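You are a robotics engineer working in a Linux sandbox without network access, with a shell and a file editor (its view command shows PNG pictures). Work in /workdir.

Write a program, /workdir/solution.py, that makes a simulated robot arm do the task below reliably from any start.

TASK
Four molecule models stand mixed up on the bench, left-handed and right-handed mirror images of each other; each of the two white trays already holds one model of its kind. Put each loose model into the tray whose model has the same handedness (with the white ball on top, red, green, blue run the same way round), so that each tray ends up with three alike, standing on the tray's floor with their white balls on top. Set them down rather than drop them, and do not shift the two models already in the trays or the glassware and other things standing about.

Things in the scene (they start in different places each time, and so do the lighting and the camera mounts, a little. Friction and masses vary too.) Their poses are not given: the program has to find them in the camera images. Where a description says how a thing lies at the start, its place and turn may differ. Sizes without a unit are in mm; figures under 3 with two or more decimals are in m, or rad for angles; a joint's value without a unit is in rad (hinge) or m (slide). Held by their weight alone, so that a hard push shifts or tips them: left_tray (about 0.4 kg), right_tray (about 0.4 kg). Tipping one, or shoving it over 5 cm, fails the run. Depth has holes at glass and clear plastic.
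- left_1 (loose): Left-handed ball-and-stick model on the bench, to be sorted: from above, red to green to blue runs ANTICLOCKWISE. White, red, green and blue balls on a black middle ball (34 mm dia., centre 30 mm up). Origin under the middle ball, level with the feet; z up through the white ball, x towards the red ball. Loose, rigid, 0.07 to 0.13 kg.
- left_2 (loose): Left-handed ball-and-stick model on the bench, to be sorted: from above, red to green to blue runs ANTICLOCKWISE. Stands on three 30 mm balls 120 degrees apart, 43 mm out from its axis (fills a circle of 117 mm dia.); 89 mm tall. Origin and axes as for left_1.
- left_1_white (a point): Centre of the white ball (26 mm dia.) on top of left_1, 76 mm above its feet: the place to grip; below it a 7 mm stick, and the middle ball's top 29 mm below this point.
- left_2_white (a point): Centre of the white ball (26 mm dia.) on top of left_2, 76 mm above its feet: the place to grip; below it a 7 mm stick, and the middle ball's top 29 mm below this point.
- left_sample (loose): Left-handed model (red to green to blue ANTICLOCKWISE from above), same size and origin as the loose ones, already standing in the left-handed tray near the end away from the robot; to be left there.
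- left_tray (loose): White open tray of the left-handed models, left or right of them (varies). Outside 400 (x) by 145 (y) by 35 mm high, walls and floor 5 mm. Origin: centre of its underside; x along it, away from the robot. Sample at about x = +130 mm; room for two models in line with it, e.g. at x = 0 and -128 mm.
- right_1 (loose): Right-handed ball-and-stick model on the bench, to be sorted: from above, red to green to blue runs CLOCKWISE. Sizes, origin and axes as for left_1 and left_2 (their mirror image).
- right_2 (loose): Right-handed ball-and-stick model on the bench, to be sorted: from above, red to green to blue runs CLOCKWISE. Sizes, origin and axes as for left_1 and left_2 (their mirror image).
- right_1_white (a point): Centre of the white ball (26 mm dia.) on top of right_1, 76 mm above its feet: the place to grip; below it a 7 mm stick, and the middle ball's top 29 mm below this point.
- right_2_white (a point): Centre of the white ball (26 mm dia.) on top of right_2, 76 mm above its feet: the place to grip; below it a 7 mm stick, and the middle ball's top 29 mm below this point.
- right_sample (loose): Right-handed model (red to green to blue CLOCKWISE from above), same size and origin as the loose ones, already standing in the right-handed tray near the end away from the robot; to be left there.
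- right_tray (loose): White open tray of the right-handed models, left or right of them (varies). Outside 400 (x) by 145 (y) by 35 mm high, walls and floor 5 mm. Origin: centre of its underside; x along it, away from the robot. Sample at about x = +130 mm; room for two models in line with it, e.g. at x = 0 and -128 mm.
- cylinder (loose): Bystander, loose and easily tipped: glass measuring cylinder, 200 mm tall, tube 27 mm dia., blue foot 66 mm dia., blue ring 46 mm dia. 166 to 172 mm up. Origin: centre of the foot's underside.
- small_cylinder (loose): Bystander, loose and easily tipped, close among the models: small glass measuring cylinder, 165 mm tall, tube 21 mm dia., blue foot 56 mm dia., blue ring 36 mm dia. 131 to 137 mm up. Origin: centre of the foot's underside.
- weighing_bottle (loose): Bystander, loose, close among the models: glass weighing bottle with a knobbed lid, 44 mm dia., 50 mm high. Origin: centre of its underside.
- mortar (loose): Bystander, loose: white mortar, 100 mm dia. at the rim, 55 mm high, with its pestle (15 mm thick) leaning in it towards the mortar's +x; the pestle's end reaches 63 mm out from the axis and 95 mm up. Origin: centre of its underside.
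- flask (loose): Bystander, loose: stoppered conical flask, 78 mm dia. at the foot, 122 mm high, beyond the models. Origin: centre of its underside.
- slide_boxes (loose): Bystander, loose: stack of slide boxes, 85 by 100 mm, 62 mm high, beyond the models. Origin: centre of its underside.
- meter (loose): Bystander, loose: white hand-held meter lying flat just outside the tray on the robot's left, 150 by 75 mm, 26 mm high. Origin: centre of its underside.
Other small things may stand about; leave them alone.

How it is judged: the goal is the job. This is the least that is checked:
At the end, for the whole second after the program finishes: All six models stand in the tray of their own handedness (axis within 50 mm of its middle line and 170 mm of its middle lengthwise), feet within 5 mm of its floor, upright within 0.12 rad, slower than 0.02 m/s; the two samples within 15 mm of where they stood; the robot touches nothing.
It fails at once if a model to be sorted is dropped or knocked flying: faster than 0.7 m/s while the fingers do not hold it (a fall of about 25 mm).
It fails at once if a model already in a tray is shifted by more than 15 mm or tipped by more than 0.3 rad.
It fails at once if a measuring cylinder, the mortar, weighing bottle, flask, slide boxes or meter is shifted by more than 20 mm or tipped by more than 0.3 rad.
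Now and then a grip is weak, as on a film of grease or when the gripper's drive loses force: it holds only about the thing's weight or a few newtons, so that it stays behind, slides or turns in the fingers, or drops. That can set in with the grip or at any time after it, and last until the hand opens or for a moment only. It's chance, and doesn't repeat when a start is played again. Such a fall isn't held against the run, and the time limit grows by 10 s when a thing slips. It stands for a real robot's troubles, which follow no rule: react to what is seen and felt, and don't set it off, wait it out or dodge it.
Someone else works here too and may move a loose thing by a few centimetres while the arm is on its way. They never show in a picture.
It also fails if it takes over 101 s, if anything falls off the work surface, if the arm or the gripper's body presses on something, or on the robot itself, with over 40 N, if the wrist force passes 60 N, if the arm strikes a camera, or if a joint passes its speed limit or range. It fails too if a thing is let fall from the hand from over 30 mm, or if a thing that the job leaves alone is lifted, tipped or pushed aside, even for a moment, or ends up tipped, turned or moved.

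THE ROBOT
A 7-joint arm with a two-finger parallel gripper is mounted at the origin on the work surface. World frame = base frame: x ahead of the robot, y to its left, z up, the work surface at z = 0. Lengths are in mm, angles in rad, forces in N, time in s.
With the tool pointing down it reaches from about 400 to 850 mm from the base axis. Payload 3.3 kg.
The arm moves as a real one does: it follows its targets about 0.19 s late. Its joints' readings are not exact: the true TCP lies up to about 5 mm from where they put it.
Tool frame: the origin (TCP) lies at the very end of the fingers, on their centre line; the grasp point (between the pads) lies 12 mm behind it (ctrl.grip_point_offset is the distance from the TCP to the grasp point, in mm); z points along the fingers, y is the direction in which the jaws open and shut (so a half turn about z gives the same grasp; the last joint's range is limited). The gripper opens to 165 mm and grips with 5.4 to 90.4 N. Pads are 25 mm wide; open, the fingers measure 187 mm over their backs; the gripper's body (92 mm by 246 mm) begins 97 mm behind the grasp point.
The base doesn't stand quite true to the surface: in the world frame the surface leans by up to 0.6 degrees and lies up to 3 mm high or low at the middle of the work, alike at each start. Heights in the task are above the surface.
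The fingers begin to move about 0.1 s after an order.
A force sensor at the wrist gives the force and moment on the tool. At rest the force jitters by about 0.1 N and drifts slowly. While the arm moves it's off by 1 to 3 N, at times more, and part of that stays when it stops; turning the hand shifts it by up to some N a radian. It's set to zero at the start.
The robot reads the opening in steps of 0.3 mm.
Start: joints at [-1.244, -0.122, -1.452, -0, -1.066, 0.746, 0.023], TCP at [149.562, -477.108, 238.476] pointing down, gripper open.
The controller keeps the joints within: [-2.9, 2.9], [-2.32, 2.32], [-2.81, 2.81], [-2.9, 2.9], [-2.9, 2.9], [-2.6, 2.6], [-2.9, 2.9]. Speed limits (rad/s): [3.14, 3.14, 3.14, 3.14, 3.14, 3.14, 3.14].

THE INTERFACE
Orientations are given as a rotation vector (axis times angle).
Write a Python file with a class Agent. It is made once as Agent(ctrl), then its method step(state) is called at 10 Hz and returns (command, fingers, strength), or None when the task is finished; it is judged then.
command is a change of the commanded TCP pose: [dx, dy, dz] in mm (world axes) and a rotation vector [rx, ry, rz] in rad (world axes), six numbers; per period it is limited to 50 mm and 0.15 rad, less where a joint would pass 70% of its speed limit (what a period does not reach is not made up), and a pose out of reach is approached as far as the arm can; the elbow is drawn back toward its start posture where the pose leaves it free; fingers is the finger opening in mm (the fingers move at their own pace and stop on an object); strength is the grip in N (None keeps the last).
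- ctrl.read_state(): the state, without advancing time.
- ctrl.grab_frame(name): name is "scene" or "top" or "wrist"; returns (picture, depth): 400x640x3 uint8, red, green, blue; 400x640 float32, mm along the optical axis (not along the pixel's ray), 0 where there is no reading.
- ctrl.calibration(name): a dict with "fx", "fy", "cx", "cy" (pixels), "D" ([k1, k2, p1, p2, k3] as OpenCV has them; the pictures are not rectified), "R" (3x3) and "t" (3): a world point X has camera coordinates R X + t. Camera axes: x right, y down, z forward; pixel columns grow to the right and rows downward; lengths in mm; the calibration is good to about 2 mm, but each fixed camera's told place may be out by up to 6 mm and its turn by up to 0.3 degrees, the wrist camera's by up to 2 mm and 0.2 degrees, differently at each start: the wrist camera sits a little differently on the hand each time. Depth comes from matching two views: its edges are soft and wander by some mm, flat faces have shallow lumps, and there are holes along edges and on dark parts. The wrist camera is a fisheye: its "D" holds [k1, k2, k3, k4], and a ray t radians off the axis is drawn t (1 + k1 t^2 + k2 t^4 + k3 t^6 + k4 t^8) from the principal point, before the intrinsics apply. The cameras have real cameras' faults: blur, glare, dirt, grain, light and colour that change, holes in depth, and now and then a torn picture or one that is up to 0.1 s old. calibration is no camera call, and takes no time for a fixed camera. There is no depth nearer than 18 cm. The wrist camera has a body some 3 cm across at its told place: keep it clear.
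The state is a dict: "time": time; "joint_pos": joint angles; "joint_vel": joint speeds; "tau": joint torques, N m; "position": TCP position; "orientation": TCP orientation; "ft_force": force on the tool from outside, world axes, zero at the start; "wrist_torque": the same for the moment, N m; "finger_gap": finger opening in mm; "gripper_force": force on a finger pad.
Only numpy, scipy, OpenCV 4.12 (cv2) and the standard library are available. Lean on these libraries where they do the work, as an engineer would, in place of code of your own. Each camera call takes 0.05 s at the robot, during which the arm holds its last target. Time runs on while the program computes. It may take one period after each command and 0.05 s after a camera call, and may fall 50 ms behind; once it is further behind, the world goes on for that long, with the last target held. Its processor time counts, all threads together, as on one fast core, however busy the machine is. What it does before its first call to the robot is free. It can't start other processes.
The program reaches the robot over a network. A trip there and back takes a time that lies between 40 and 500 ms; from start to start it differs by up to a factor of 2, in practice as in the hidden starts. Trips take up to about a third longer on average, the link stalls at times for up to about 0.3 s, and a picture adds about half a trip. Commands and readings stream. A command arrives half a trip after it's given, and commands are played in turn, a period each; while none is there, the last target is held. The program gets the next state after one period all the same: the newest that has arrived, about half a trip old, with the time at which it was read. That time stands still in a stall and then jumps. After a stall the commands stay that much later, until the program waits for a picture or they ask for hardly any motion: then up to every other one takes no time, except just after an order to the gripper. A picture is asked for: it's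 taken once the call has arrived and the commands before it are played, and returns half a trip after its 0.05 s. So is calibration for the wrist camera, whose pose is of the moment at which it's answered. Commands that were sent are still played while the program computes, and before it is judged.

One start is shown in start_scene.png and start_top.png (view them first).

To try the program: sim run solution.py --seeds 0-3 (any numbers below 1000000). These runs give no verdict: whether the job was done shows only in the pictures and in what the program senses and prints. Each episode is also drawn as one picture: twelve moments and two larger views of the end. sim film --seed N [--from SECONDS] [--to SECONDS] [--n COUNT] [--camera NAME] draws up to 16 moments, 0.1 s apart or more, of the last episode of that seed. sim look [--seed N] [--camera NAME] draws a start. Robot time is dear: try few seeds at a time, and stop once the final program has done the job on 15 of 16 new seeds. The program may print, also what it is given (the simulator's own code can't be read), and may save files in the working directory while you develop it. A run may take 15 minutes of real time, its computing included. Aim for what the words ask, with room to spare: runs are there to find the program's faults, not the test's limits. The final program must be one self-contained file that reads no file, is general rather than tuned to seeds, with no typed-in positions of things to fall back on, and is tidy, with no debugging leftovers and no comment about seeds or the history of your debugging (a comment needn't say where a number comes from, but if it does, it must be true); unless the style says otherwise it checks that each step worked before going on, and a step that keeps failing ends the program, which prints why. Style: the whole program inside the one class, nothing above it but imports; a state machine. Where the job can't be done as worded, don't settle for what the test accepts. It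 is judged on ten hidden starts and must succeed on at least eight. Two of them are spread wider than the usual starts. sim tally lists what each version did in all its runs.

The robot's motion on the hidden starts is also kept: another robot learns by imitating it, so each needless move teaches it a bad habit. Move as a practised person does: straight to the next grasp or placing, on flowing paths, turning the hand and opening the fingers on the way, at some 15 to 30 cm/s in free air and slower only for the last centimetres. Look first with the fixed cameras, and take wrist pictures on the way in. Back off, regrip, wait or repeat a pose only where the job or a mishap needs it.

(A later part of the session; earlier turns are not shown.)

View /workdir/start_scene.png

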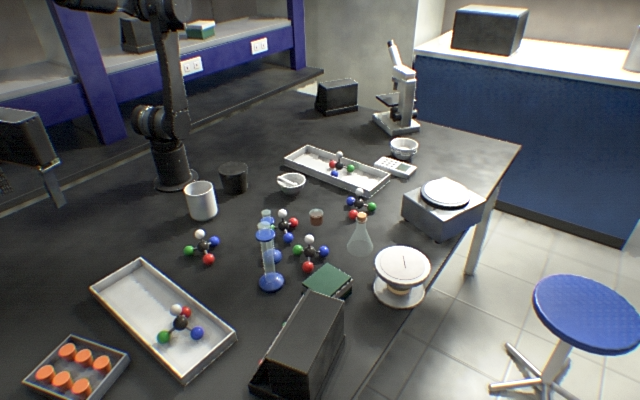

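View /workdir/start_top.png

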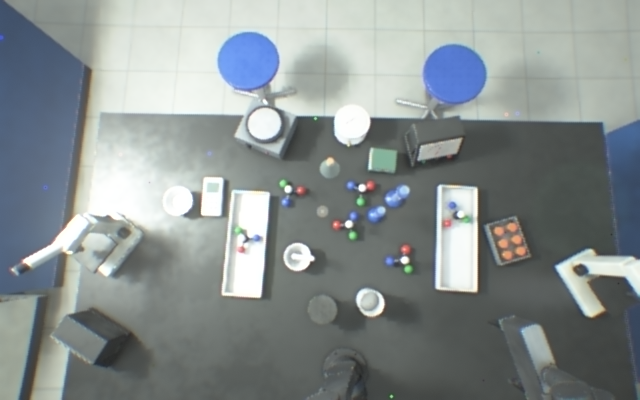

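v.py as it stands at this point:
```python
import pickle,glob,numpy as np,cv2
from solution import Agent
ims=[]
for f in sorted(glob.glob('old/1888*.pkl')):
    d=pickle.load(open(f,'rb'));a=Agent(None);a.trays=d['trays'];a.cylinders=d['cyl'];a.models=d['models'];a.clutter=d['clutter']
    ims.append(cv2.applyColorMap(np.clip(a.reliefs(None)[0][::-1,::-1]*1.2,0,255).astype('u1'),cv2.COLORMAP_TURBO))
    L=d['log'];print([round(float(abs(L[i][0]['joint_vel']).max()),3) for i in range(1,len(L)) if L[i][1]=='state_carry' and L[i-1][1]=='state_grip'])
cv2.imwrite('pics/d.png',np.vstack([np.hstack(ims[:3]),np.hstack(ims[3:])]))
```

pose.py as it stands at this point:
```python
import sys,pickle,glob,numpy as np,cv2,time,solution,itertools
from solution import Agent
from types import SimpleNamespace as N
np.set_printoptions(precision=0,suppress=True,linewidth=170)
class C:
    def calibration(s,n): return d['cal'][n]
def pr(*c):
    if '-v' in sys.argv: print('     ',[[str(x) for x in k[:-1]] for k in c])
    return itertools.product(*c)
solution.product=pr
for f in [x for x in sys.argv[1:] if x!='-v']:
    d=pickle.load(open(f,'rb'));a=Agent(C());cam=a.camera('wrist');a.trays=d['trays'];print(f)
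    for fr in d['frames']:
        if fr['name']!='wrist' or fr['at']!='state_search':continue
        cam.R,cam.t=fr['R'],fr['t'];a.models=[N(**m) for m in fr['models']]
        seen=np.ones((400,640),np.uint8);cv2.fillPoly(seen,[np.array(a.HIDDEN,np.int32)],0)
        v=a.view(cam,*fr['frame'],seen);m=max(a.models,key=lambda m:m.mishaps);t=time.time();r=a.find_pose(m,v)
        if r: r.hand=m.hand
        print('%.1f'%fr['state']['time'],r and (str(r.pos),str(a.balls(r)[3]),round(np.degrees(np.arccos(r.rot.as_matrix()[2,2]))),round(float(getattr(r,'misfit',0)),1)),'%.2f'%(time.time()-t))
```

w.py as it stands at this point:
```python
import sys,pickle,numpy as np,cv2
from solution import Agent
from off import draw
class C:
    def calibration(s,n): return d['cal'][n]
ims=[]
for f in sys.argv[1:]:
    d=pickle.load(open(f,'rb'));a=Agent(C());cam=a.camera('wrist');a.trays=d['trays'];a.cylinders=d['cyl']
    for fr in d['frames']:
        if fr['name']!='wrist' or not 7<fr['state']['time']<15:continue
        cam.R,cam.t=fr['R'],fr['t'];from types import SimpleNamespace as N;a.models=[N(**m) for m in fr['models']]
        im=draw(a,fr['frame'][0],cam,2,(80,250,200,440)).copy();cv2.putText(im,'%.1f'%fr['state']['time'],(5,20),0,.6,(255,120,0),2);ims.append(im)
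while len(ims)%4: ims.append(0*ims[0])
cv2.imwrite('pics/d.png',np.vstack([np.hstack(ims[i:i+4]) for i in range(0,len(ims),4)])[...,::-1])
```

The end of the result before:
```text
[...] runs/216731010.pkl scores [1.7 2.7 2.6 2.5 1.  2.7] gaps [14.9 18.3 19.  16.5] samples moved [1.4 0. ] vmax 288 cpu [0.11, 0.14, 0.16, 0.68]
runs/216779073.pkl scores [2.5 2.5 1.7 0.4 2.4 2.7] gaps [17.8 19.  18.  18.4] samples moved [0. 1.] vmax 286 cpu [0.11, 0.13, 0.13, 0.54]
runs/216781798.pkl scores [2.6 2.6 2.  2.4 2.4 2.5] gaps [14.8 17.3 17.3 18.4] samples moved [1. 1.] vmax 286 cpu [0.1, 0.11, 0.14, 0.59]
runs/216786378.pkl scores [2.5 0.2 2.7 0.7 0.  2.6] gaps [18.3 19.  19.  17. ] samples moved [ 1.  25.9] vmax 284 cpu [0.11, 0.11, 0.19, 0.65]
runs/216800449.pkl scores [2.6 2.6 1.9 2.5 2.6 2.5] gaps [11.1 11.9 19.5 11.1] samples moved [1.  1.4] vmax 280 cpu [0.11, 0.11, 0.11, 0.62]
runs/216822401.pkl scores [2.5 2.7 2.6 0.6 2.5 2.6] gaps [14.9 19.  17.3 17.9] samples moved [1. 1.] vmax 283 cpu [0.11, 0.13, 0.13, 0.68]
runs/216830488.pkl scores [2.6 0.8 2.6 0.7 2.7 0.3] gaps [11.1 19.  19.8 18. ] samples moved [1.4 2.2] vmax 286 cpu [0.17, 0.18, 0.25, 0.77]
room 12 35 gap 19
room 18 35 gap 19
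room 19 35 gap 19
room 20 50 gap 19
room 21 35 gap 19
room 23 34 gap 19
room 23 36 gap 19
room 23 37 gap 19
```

```bash
cd /workdir; cat > v.py <<'E'
import pickle,glob,numpy as np
np.set_printoptions(precision=1,suppress=True,linewidth=170)
for f in ('216781798','216800449'):
    L=pickle.load(open('runs/%s.pkl'%f,'rb'))['log'];i=int(np.argmax([np.linalg.norm(l[0]['ft_force']) for l in L]));print(f)
    for st,n,g,r,dt in L[i-8:i+4]: print('%.2f'%st['time'],n[6:],g,st['position'],st['ft_force'],round(st['finger_gap'],1))
for f,t,k in (('runs/216731010',8.5,5),('runs/216730984',4.0,None),('runs/216781798',4.2,2),('runs/216822401',4.5,4),('old/18880361',3.1,4),('old/18880015',17.1,5),('old/216604296',23.6,5)):
    d=pickle.load(open(f+'.pkl','rb'));L=d['log'];T=[l[0]['time'] for l in L];P=np.array([l[0]['position'] for l in L]);M=d['frames'][2]['models']
    at=lambda t:np.array([np.interp(t,T,c) for c in P.T])
    for m in ([M[k]] if k else [m for m in M[2:] if m['hand']>0]):
        print(f,at(t),'xy',np.array([np.linalg.norm((at(t+x)-m['pos'])[:2]) for x in (-1,-.5,0,.3)]),'3d',np.array([np.linalg.norm(at(t+x)-m['pos']) for x in (-1,-.5,0,.3)]),[round(fr['state']['time'],1) for fr in d['frames'] if abs(fr['state']['time']-t)<1.5 and fr['name']=='wrist'])
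E
python3 v.py; grep -B7 -A4 " search" runs/216730984.txt runs/216786378.txt runs/216830488.txt | grep -v "70 F" | cut -c15-140; grep -h release runs/*.txt | sed 's/\].*//' | awk '{printf $NF" "}'
```

```bash
cd /workdir; cat > ends.py <<'E'
import sys,glob,os,cv2,numpy as np
ims=[]
for s in sys.argv[1:]:
    f=max(glob.glob('pics/film_*_%s.png'%s),key=os.path.getmtime);im=cv2.resize(cv2.imread(f)[830:1060,760:1120],None,fx=1.35,fy=1.35,interpolation=cv2.INTER_CUBIC);cv2.putText(im,s,(5,25),0,.8,(0,255,255),2);ims.append(im)
while len(ims)%4: ims.append(0*ims[0])
cv2.imwrite('pics/e.png',np.vstack([np.hstack(ims[i:i+4]) for i in range(0,len(ims),4)]))
E
python3 ends.py $(seq 8 17)
```

View /workdir/pics/e.png

```text
216781798
7.72 lower [484.8 331.8  96.6] [481.6 330.1 123.8] [ 0.7  0.5 -1.2] 23.5
7.82 lower [484.5 331.9  88.7] [483.5 331.5 121.8] [ 0.5  0.4 -0.6] 23.5
7.92 lower [484.2 331.9  83.6] [486.1 333.4 118.3] [1.4 0.4 0.8] 23.5
8.02 lower [484.1 332.   80.3] [486.  333.3 108.8] [ 0.7 -0.1 -0.6] 23.5
8.12 lower [484. 332.  78.] [484.8 332.5  98.1] [-0.2 -0.  -1.3] 23.5
8.21 lower [484.  332.   76.6] [484.3 332.1  90.4] [ 0.2  0.1 -1.3] 23.5
8.31 lower [484.  332.   75.2] [484.  331.9  84.6] [ 0.5  0.5 -1.1] 23.5
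8.41 release [483.9 332.   83.4] [483.4 332.2  83.4] [-3.7  1.6 16.9] 23.5
8.52 approach [483.9 331.9  86.7] [483.1 332.6  83. ] [-5.7  0.3 26.2] 23.8
8.93 approach [483.3 330.9  96. ] [483.9 331.5  80.4] [-0.1  0.1  0.2] 74.4
9.02 approach [480.4 326.2 110.8] [483.2 331.1  80.4] [ 0.7  0.1 -0.2] 75.8
9.11 approach [473.2 314.2 125.1] [482.6 331.   81.3] [ 0.2 -0.  -0.4] 76.0
216800449
28.09 lower [ 393.9 -356.4   68.7] [ 396.8 -357.7  100. ] [-0.6 -0.2 -0.6] 25.1
28.19 lower [ 393.9 -356.4   66.4] [ 396.4 -357.8   89.7] [-0.3 -0.2 -1.1] 25.1
28.29 lower [ 393.9 -356.4   65. ] [ 395.7 -357.7   80.9] [-0.3 -0.2 -1.2] 25.1
28.38 lower [ 393.9 -356.4   63.6] [ 395.4 -357.7   75. ] [ 0.4 -0.1 -0.9] 25.1
28.48 lower [ 393.9 -356.4   62.2] [ 395.3 -357.9   70.5] [ 0.4 -0.7 -1.1] 25.1
28.59 lower [ 393.9 -356.4   60.8] [ 395.2 -358.1   67.4] [-0.  -0.  -0.5] 25.1
28.69 release [ 393.9 -356.4   66.2] [ 395.3 -358.2   66.1] [-0.1 -0.1  6. ] 25.1
28.79 release [ 393.9 -356.4   66.2] [ 395.4 -358.3   66. ] [-1.2  1.1 13.1] 25.1
28.89 release [ 393.9 -356.4   66.2] [ 395.4 -358.3   65.8] [-2.2  2.1 19.1] 25.1
28.99 release [ 393.9 -356.4   66.2] [ 395.8 -358.6   64.9] [ 0.1  0.  -0.7] 28.0
29.09 verify [ 393.9 -356.4   69.1] [ 396.3 -359.1   64.1] [-0.3 -0.4  0.8] 49.6
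29.19 verify [ 393.9 -356.5   77.6] [ 395.8 -358.7   64. ] [-0.2 -0.3  0.3] 71.3
runs/216731010 [487.2 311.9 144.9] xy [145.3  85.2 130.4 145.2] 3d [294.3 220.9 194.9 188.4] [8.6]
runs/216730984 [389.9 -15.5 160.7] xy [360.7 241.4 122.7  84.9] 3d [410.4 299.6 202.2 176.5] [4.4, 4.6]
runs/216730984 [389.9 -15.5 160.7] xy [487.7 370.6 251.5 212.3] 3d [525.5 410.9 298.5 262.7] [4.4, 4.6]
runs/216781798 [418.7 -17.1 145.4] xy [325.4 259.1 243.1 199.1] 3d [368.2 302.3 283.2 231.8] [3.8]
runs/216822401 [472.7  -6.8 134.4] xy [296.1 274.4 237.7 200.9] 3d [335.5 313.5 273.1 222. ] [3.8, 4.0]
old/18880361 [ 373.8 -207.   162.9] xy [346.7 226.2 111.   81. ] 3d [407.3 293.8 197.1 175.2] [3.4, 3.6]
old/18880015 [469.9 -67.6 147.1] xy [528.9 393.  271.6 244.3] 3d [544.  416.2 308.9 285.8] [17.3]
old/216604296 [539.4 -77.9 140.3] xy [373.  295.5 269.2 231. ] 3d [399.  330.7 303.6 251.7] [23.1]
.txt-24.98 choose 0 [ 385.2 -394.8   68.9] F [-0.8  0.3 -0.1] gap 43.3 bias [-0.9 -2.1 -2.7]
.txt-24.98     plan {} room 23 36 gap 19 [538.  -60.   64.5] [ 489.7 -375.1    5. ] [ 0.  0. -1.] [ 0.  0. -1.]
.txt-24.98 approach 17 [ 385.2 -394.8   68.9] F [-0.8  0.3 -0.1] gap 43.3 bias [-0.9 -2.1 -2.7]
.txt-26.98     refind [3] 75 W [-1.  0.  0.] -0.03 score 2.91
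.txt-26.98 descend 9 [ 500.7 -125.5  147.3] F [-0.8  1.   0.4] gap 76.0 bias [-1.9 -2.1 -1.6]
.txt-27.88 grip 0 [536.1 -61.   81.9] F [-0.9  0.9 -1.2] gap 76.0 bias [-1.9 -2.1 -1.6]
.txt-28.42 carry 18 [537.4 -60.5  63. ] F [-0.9  0.4  1.6] gap 25.1 bias [-1.9 -2.1 -1.6]
.txt:29.02 search 8 [542.5 -73.   93.5] F [-1.5  1.8  0.7] gap 4.2 bias [-1.9 -2.1 -1.6]
.txt-30.25     pose (array([540.8, -65.2,  -1.1]), np.float64(1.1822167856056207))
.txt-30.25     plan {'seen': True} room 28 36 gap 19 [541.4 -66.6  63.3] [ 489.7 -375.1    5. ] [-0.  0. -1.] [-0. -0. -1.]
.txt-30.25 descend 12 [ 568.7 -176.   173.9] F [-0.6  0.4 -0.1] gap 76.0 bias [-1.9 -2.1 -1.6]
.txt-31.48 grip 0 [541.  -68.   84.3] F [-1.2  0.7  0.2] gap 76.0 bias [-1.9 -2.1 -1.6]

.txt-13.52     plan {} room 75 36 gap 19 [671.  -82.   64.5] [415.6 297.1   5. ] [ 0. -0. -1.] [ 0. -0. -1.]
.txt-13.52 approach 20 [ 372.4 -401.7   68.4] F [-0.2 -0.  -0.1] gap 56.0 bias [ 4.7 -3.1 -2.7]
.txt-15.76     refind [3] 75 W [0. 1. 0.] 0.00 score 2.14
.txt-15.76 descend 9 [ 612.4 -132.7  149.2] F [ 0.3  1.2 -0.2] gap 76.0 bias [ 4.7 -2.1 -2.7]
.txt-16.65 grip 0 [670.7 -81.7  82.3] F [ 0.9  1.1 -0.9] gap 76.0 bias [ 4.7 -2.1 -2.7]
.txt-17.14 carry 24 [670.6 -82.   64.5] F [0.  0.3 1.1] gap 25.1 bias [ 4.7 -2.1 -2.7]
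.txt:17.74 search 10 [668.8 -69.   94.8] F [-0.4  0.9 -0.3] gap 4.0 bias [ 4.7 -2.1 -2.7]
.txt-19.13     pose (array([672.1, -78.4,   0.1]), np.float64(0.0993382902100829))
.txt-19.13     plan {'seen': True} room 73 36 gap 19 [672.2 -78.3  64.6] [415.6 297.1   5. ] [-0. -0. -1.] [ 0.  0. -1.]
.txt-19.13 descend 13 [590.9  29.3 174.5] F [-0.1  0.1 -0.2] gap 76.0 bias [ 4.7 -2.1 -2.9]
.txt-20.31 grip 0 [666.6 -71.9 110.8] F [ 1.2 -0.3 -0.9] gap 76.0 bias [ 4.7 -2.1 -2.9]

.txt-3.17     refind [5] 20 W [11. -5.  0.] 0.03 score 1.63
.txt-3.17 descend 10 [ 336.3 -190.9  151. ] F [ 0.1  0.5 -0.1] gap 76.0 bias [14.  -6.5 -0.4]
.txt-4.24 grip 0 [ 413.1 -171.8   82.9] F [ 0.2  0.5 -0.1] gap 76.0 bias [14.  -6.5 -0.4]
.txt-4.73 carry 12 [ 413.5 -171.6   67.7] F [-0.3  0.1  1.5] gap 25.1 bias [14.  -6.5 -0.4]
.txt:5.23 search 10 [ 413.2 -175.9   85.2] F [1.4 1.9 1.4] gap 12.7 bias [14.  -6.5 -0.4]
.txt-6.74     pose None
.txt-6.92     refind [4] 350 F [2. 7. 0.] 0.00 score 2.66
.txt-7.19     refind [4] 350 F [2. 5. 0.] 0.00 score 2.62
.txt:7.19 search 7 [ 296.7 -221.3  173.7] F [-0.  -0.1  0. ] gap 76.0 bias [14.  -6.5  0.2]
.txt-8.46     pose None
.txt-8.70     refind [4] 350 F [0. 0. 0.] 0.00 score 2.66
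.txt-8.96     refind [4] 350 F [ 0. -2.  0.] 0.00 score 2.61
.txt-9.22     refind [4] 160 W [-3. -1.  0.] 0.03 score 2.72

.txt-28.97 choose 0 [325.8 364.2  66.7] F [ 0.9  0.8 -0.2] gap 43.3 bias [11.  -4.5  0.3]
.txt-28.97     plan {} room 23 37 gap 19 [478.  162.   64.5] [428.  337.7   5. ] [ 0. -0. -1.] [ 0.  0. -1.]
.txt-28.97 approach 14 [325.8 364.2  66.7] F [ 0.9  0.8 -0.2] gap 43.3 bias [11.  -4.5  0.3]
.txt-30.75     refind [3] 75 W [ 0. -1.  0.] 0.00 score 2.23
.txt-30.75 descend 9 [410.2 191.9 149.6] F [ 0.2 -0.5  0.7] gap 76.0 bias [11.  -5.5 -0.6]
.txt-31.66 grip 0 [477.5 162.8  82. ] F [-0.  -0.5 -0.1] gap 76.0 bias [11.  -5.5 -0.6]
.txt-32.13 carry 15 [477.8 163.4  64.7] F [-0.3 -0.7  1.8] gap 25.1 bias [11.  -5.5 -0.6]
.txt:32.75 search 11 [475.3 170.2  92.4] F [-1.6  0.4  0.6] gap 3.7 bias [11.  -5.5 -0.6]
.txt-34.26     pose (array([475.4, 166. ,   0.5]), np.float64(0.5222503316008588))
.txt-34.26     plan {'seen': True} room 26 38 gap 19 [475.5 165.4  65. ] [428.  337.7   5. ] [-0.  0. -1.] [ 0. -0. -1.]
.txt-34.26 descend 12 [351.6 189.2 173.6] F [-0.2 -0.2  0.3] gap 76.0 bias [11.  -5.5 -0.3]
.txt-35.52 grip 0 [474.4 164.8  83.6] F [-0.1  0.1 -0.5] gap 76.0 bias [11.  -5.5 -0.3]
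71.4 68.5 72. 69.7 71.3 68.6 70.3 69.8 72. 68.6 69.2 68.6 73.7 67.5 71.2 68.4 72.5 68.6 70.1 69.3 80.2 74.8 70.6 70. 72.2 70. 69.6 69.2 73. 68.4 72.9 71.3 72.9 69.6 70.3 69.6 70. 69.8 68.3 70.5
```

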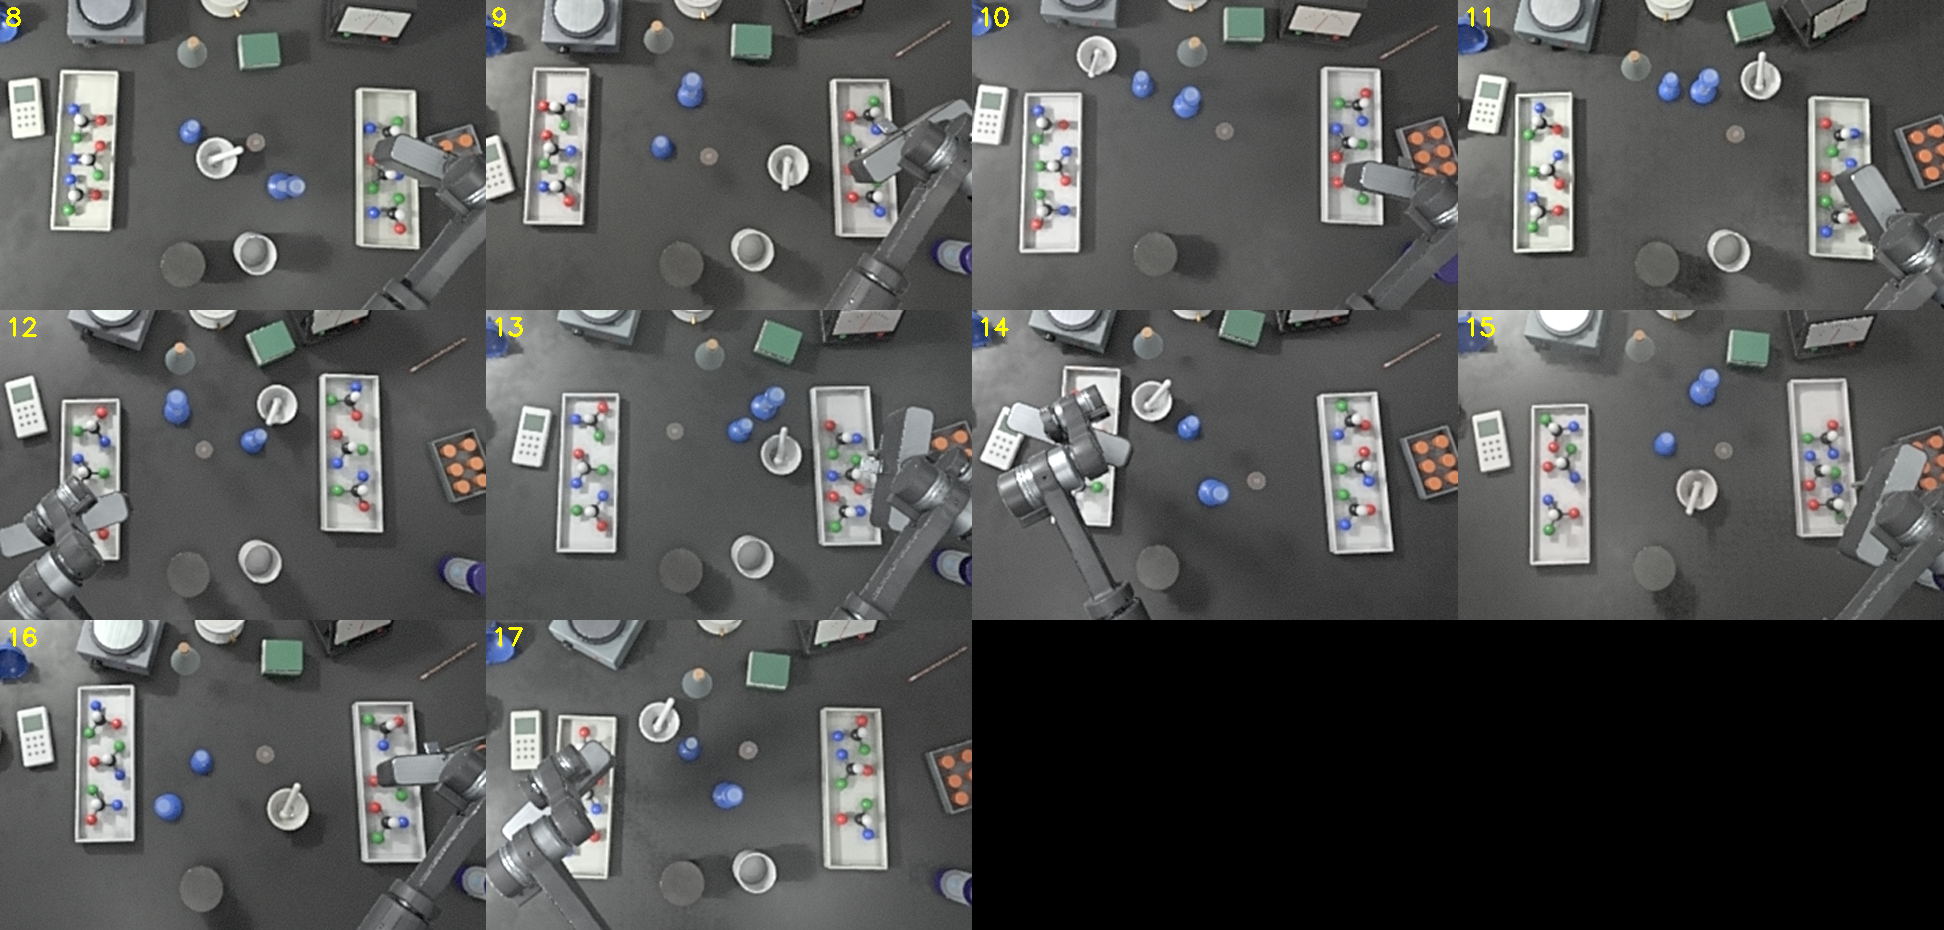

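```bash
cd /workdir; grep -v "70 F" runs/216781798.txt | head -30 | cut -c1-130; cat > v.py <<'E'
import pickle,glob,numpy as np
np.set_printoptions(precision=1,suppress=True,linewidth=170)
for f,a,b in (('216781798',3.3,6.4),('216730984',28.2,29.1),('216786378',17,17.8),('216830488',4.5,5.3),('216830488',32,32.8)):
    L=pickle.load(open('runs/%s.pkl'%f,'rb'))['log'];print(f)
    for st,n,g,r,dt in L:
        if a<st['time']<b: print('%.2f'%st['time'],n[6:],st['position'],st['ft_force'],round(st['finger_gap'],1),round(st['gripper_force'],1))
E
python3 v.py; python3 pose.py -v runs/216830488.pkl | head -5; sed -i "s/not 7<fr\['state'\]\['time'\]<15/not fr['state']['time']<9/" w.py; python3 w.py runs/216781798.pkl runs/216830488.pkl
```

View /workdir/pics/d.png

```text
0.00     tray [2.4 2. ] -0.020 6.3
0.00     tray [2.6 1.8] 0.000 5.5
1.16 choose 0 [ 156.8 -475.6  242.1] F [-0.   0.   0.1] gap 165.3 bias [-4.5  1.5 -4.3]
1.16     plan {} room 34 40 gap 19 [486.    6.   64.5] [490.8 337.5   5. ] [ 0. -0. -1.] [ 0. -0. -1.]
1.16 approach 24 [ 156.8 -475.6  242.1] F [-0.   0.   0.1] gap 165.3 bias [-4.5  1.5 -4.3]
3.84     refind [5] 75 W [ 1. -5.  0.] 0.06 score 1.99
3.84 descend 9 [416.2 -19.1 152. ] F [ 0.1  0.9 -0.3] gap 76.0 bias [-3.5 -3.5 -1.8]
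4.73 grip 0 [483.5   3.5  87.7] F [ 0.4 -0.5 -0.9] gap 76.0 bias [-3.5 -3.5 -1.8]
5.28 carry 20 [485.1   4.4  67.8] F [0.3 0.3 1.7] gap 25.1 bias [-3.5 -3.5 -1.8]
7.61     refind [1] 50 W [-6.  0.  0.] -0.03 score 2.70
7.61     tray [-3.  1.] 0.004 4.3
7.61 lower 14 [484.3 331.1 126.3] F [ 0.5  0.4 -1.5] gap 23.5 bias [-5.8 -3.3 -1.8]
8.41 release 1 [489.6 336.   80.2] F [-3.7  1.6 16.9] gap 23.5 bias [-5.8 -3.3 -1.8]
8.82 choose 0 [491.2 336.1  77.3] F [ 0.1 -0.4  0.2] gap 61.0 bias [-5.8 -3.3 -1.8]
8.82     plan {} room 49 35 gap 19 [469.  181.   64.5] [378.3 315.8   5. ] [ 0. -0. -1.] [ 0.  0. -1.]
8.82 approach 10 [491.2 336.1  77.3] F [ 0.1 -0.4  0.2] gap 61.0 bias [-5.8 -3.3 -1.8]
10.05     refind [3] 75 W [1. 2. 0.] 0.00 score 2.23
10.05 descend 9 [436.3 243.8 150.7] F [-0.3 -0.3  0.1] gap 76.0 bias [-4.8 -1.3 -2.8]
10.88 grip 0 [466.6 184.2  91.9] F [ 0.5 -0.5 -0.4] gap 76.0 bias [-4.8 -1.3 -2.8]
11.49 carry 15 [468.4 182.2  64.3] F [ 0.2 -0.2  1. ] gap 25.1 bias [-4.8 -1.3 -2.8]
13.22     refind [1] 50 W [ 4. -3.  0.] 0.00 score 2.61
13.22     refind [5] 50 W [-2. -3.  0.] -0.04 score 2.59
13.22     tray [ 6.5 -0.8] -0.003 4.9
13.22 lower 14 [379.5 312.6 124.9] F [-0.   0.1 -1.3] gap 25.1 bias [-3.3 -2.4 -2.8]
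14.29 release 1 [376.8 314.8  74.8] F [-1.  -0.7 12.6] gap 25.1 bias [-3.3 -2.4 -2.8]
14.86 choose 0 [378.3 315.   71.5] F [ 0.4 -0.7  0.5] gap 60.2 bias [-3.3 -2.4 -2.8]
14.86     plan {} room 53 36 gap 19 [710.  142.   64.5] [ 370.4 -322.     5. ] [ 0.  0. -1.] [ 0. -0. -1.]
14.86 approach 18 [378.3 315.   71.5] F [ 0.4 -0.7  0.5] gap 60.2 bias [-3.3 -2.4 -2.8]
16.92     refind [4] 75 W [-1.  0.  0.] -0.03 score 2.55
16.92 descend 9 [635.7 143.  150.1] F [ 1.8 -0.9  0.6] gap 76.0 bias [-4.3 -2.4 -3. ]
216781798
3.31 approach [ 389.9 -117.9  167.4] [ 0.1 -0.3 -0.5] 76.0 0.0
3.41 approach [396.2 -91.7 163. ] [ 0.2  0.5 -0.9] 76.0 0.0
3.50 approach [401.6 -69.7 160.1] [-0.3  1.9 -0. ] 76.0 0.0
3.59 descend [405.6 -51.3 157.4] [ 0.8  1.6 -0.2] 76.0 0.0
3.93 descend [412.6 -20.6 151.8] [0.1 0.4 0.2] 76.0 0.0
4.03 descend [413.1 -19.5 151. ] [-0.3 -0.1  0.7] 76.0 0.0
4.13 descend [413.7 -18.4 148. ] [-1.8 -0.3  0.1] 76.0 0.0
4.23 descend [421.3 -16.4 144. ] [-1.   0.2  0.5] 76.0 0.0
4.34 descend [436.3 -12.8 137.6] [-0.3  0.1  0.6] 76.0 0.0
4.43 descend [451.2  -8.8 128.1] [ 0.5 -0.6  1.6] 76.0 0.0
4.53 descend [466.6  -4.5 113.9] [ 1.4  0.2 -0.1] 76.0 0.0
4.63 descend [476.   -1.9 100.7] [ 1.6  0.8 -0.4] 76.0 0.0
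4.73 grip [479.5  -0.6  88.8] [ 0.4 -0.5 -0.9] 76.0 0.0
4.84 grip [480.4   0.   79.3] [ 0.   0.4 -0.6] 76.0 0.0
5.28 carry [481.2   0.4  69. ] [0.3 0.3 1.7] 25.1 15.0
5.38 carry [481.2   0.4  69. ] [0.3 0.2 2.5] 25.1 15.0
5.48 carry [481.2   0.4  69. ] [0.1 0.2 2.9] 25.1 15.0
5.58 carry [481.2   0.5  69. ] [ 1.3 -0.2  1.9] 25.1 15.0
5.66 carry [478.6   0.6  70.6] [-0.4  0.4 -3. ] 25.1 15.0
5.78 carry [475.3   2.7  82.6] [ 1.7  0.2 -2.1] 25.1 15.0
5.88 carry [470.1  10.   96.6] [ 1.2 -0.7 -0. ] 25.1 15.0
5.97 carry [461.   21.6 109.8] [ 0.8 -0.1  0.8] 25.1 15.0
6.08 carry [448.4  38.1 122.7] [ 0.7  0.1 -0.4] 25.1 15.0
6.18 carry [431.6  58.1 134.3] [ 1.   0.6 -0.6] 25.1 15.0
6.28 carry [416.4  77.8 144.8] [ 1.   0.4 -0.8] 25.1 15.0
6.38 carry [402.9  96.6 153.2] [ 0.4 -0.3 -1. ] 25.1 15.0
216730984
28.32 grip [535.2 -63.   63.1] [-0.7  0.3 -0.2] 27.7 0.0
28.42 carry [535.3 -63.1  63.1] [-0.9  0.4  1.6] 25.1 15.0
28.52 carry [535.3 -63.   63. ] [-1.   0.3  2.1] 25.1 15.0
28.62 carry [534.6 -63.   62.7] [-0.8  0.3 -0.3] 25.3 6.4
28.73 carry [534.6 -63.   62.7] [-0.8  0.2 -1.4] 25.3 6.3
28.82 carry [534.3 -63.4  66.4] [-1.4  0.6 -2.4] 25.3 6.3
28.93 carry [534.5 -66.7  77.3] [-3.2  1.1  1.3] 23.5 5.8
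29.02 search [540.2 -75.9  93.4] [-1.5  1.8  0.7] 4.2 0.0
216786378
17.04 grip [675.4 -84.6  63.8] [0.1 0.2 0.1] 36.4 0.0
17.14 carry [675.  -84.6  63.5] [0.  0.3 1.1] 25.1 15.0
17.24 carry [675.  -84.6  63.4] [0.  0.2 1.6] 25.1 15.0
17.34 carry [675.  -84.7  63.3] [ 0.   0.  -0.5] 25.6 3.5
17.44 carry [675.  -84.5  63.3] [-0.   0.  -0.5] 25.6 2.9
17.54 carry [673.7 -83.5  66.6] [-0.2 -0.1 -2.3] 25.6 2.9
17.64 carry [673.1 -81.7  77.9] [-0.4 -3.3 -0.3] 23.8 2.6
17.74 search [673.1 -71.9  93.8] [-0.4  0.9 -0.3] 4.0 0.0
216830488
4.73 carry [ 427.4 -178.7   66.7] [-0.3  0.1  1.5] 25.1 15.0
4.83 carry [ 427.4 -178.6   66.6] [-0.4 -0.3  2. ] 25.1 15.0
4.92 carry [ 427.2 -178.6   66.5] [-0.2 -0.2 -0.3] 25.6 3.9
5.03 carry [ 427.1 -178.5   66.6] [-0.  0. -1.] 25.6 3.6
5.12 carry [ 426.7 -179.    70.9] [-0.1 -0.  -1.8] 25.6 3.5
5.23 search [ 427.  -183.1   84. ] [1.4 1.9 1.4] 12.7 0.2
216830488
32.05 grip [488.9 157.   66.5] [-0.2 -0.1  0.2] 34.3 0.0
32.13 carry [488.7 157.3  66.3] [-0.3 -0.7  1.8] 25.1 15.0
32.25 carry [488.7 157.2  66.2] [-0.3 -0.3  2.2] 25.1 15.0
32.35 carry [488.7 156.8  65.9] [-0.2 -0.  -0.1] 25.3 4.8
32.45 carry [488.8 156.8  65.9] [-0.2 -0.2 -0.4] 25.3 4.6
32.54 carry [487.4 156.5  68.9] [-0.4 -0.1 -2.1] 25.3 4.6
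32.64 carry [487.  156.9  79. ] [-0.6  0.2  2. ] 23.8 4.4
32.75 search [486.1 163.9  94. ] [-1.6  0.4  0.6] 3.7 0.0
runs/216830488.pkl
      [[], []]
      [[], []]
      [[], []]
6.7 None 0.02
```

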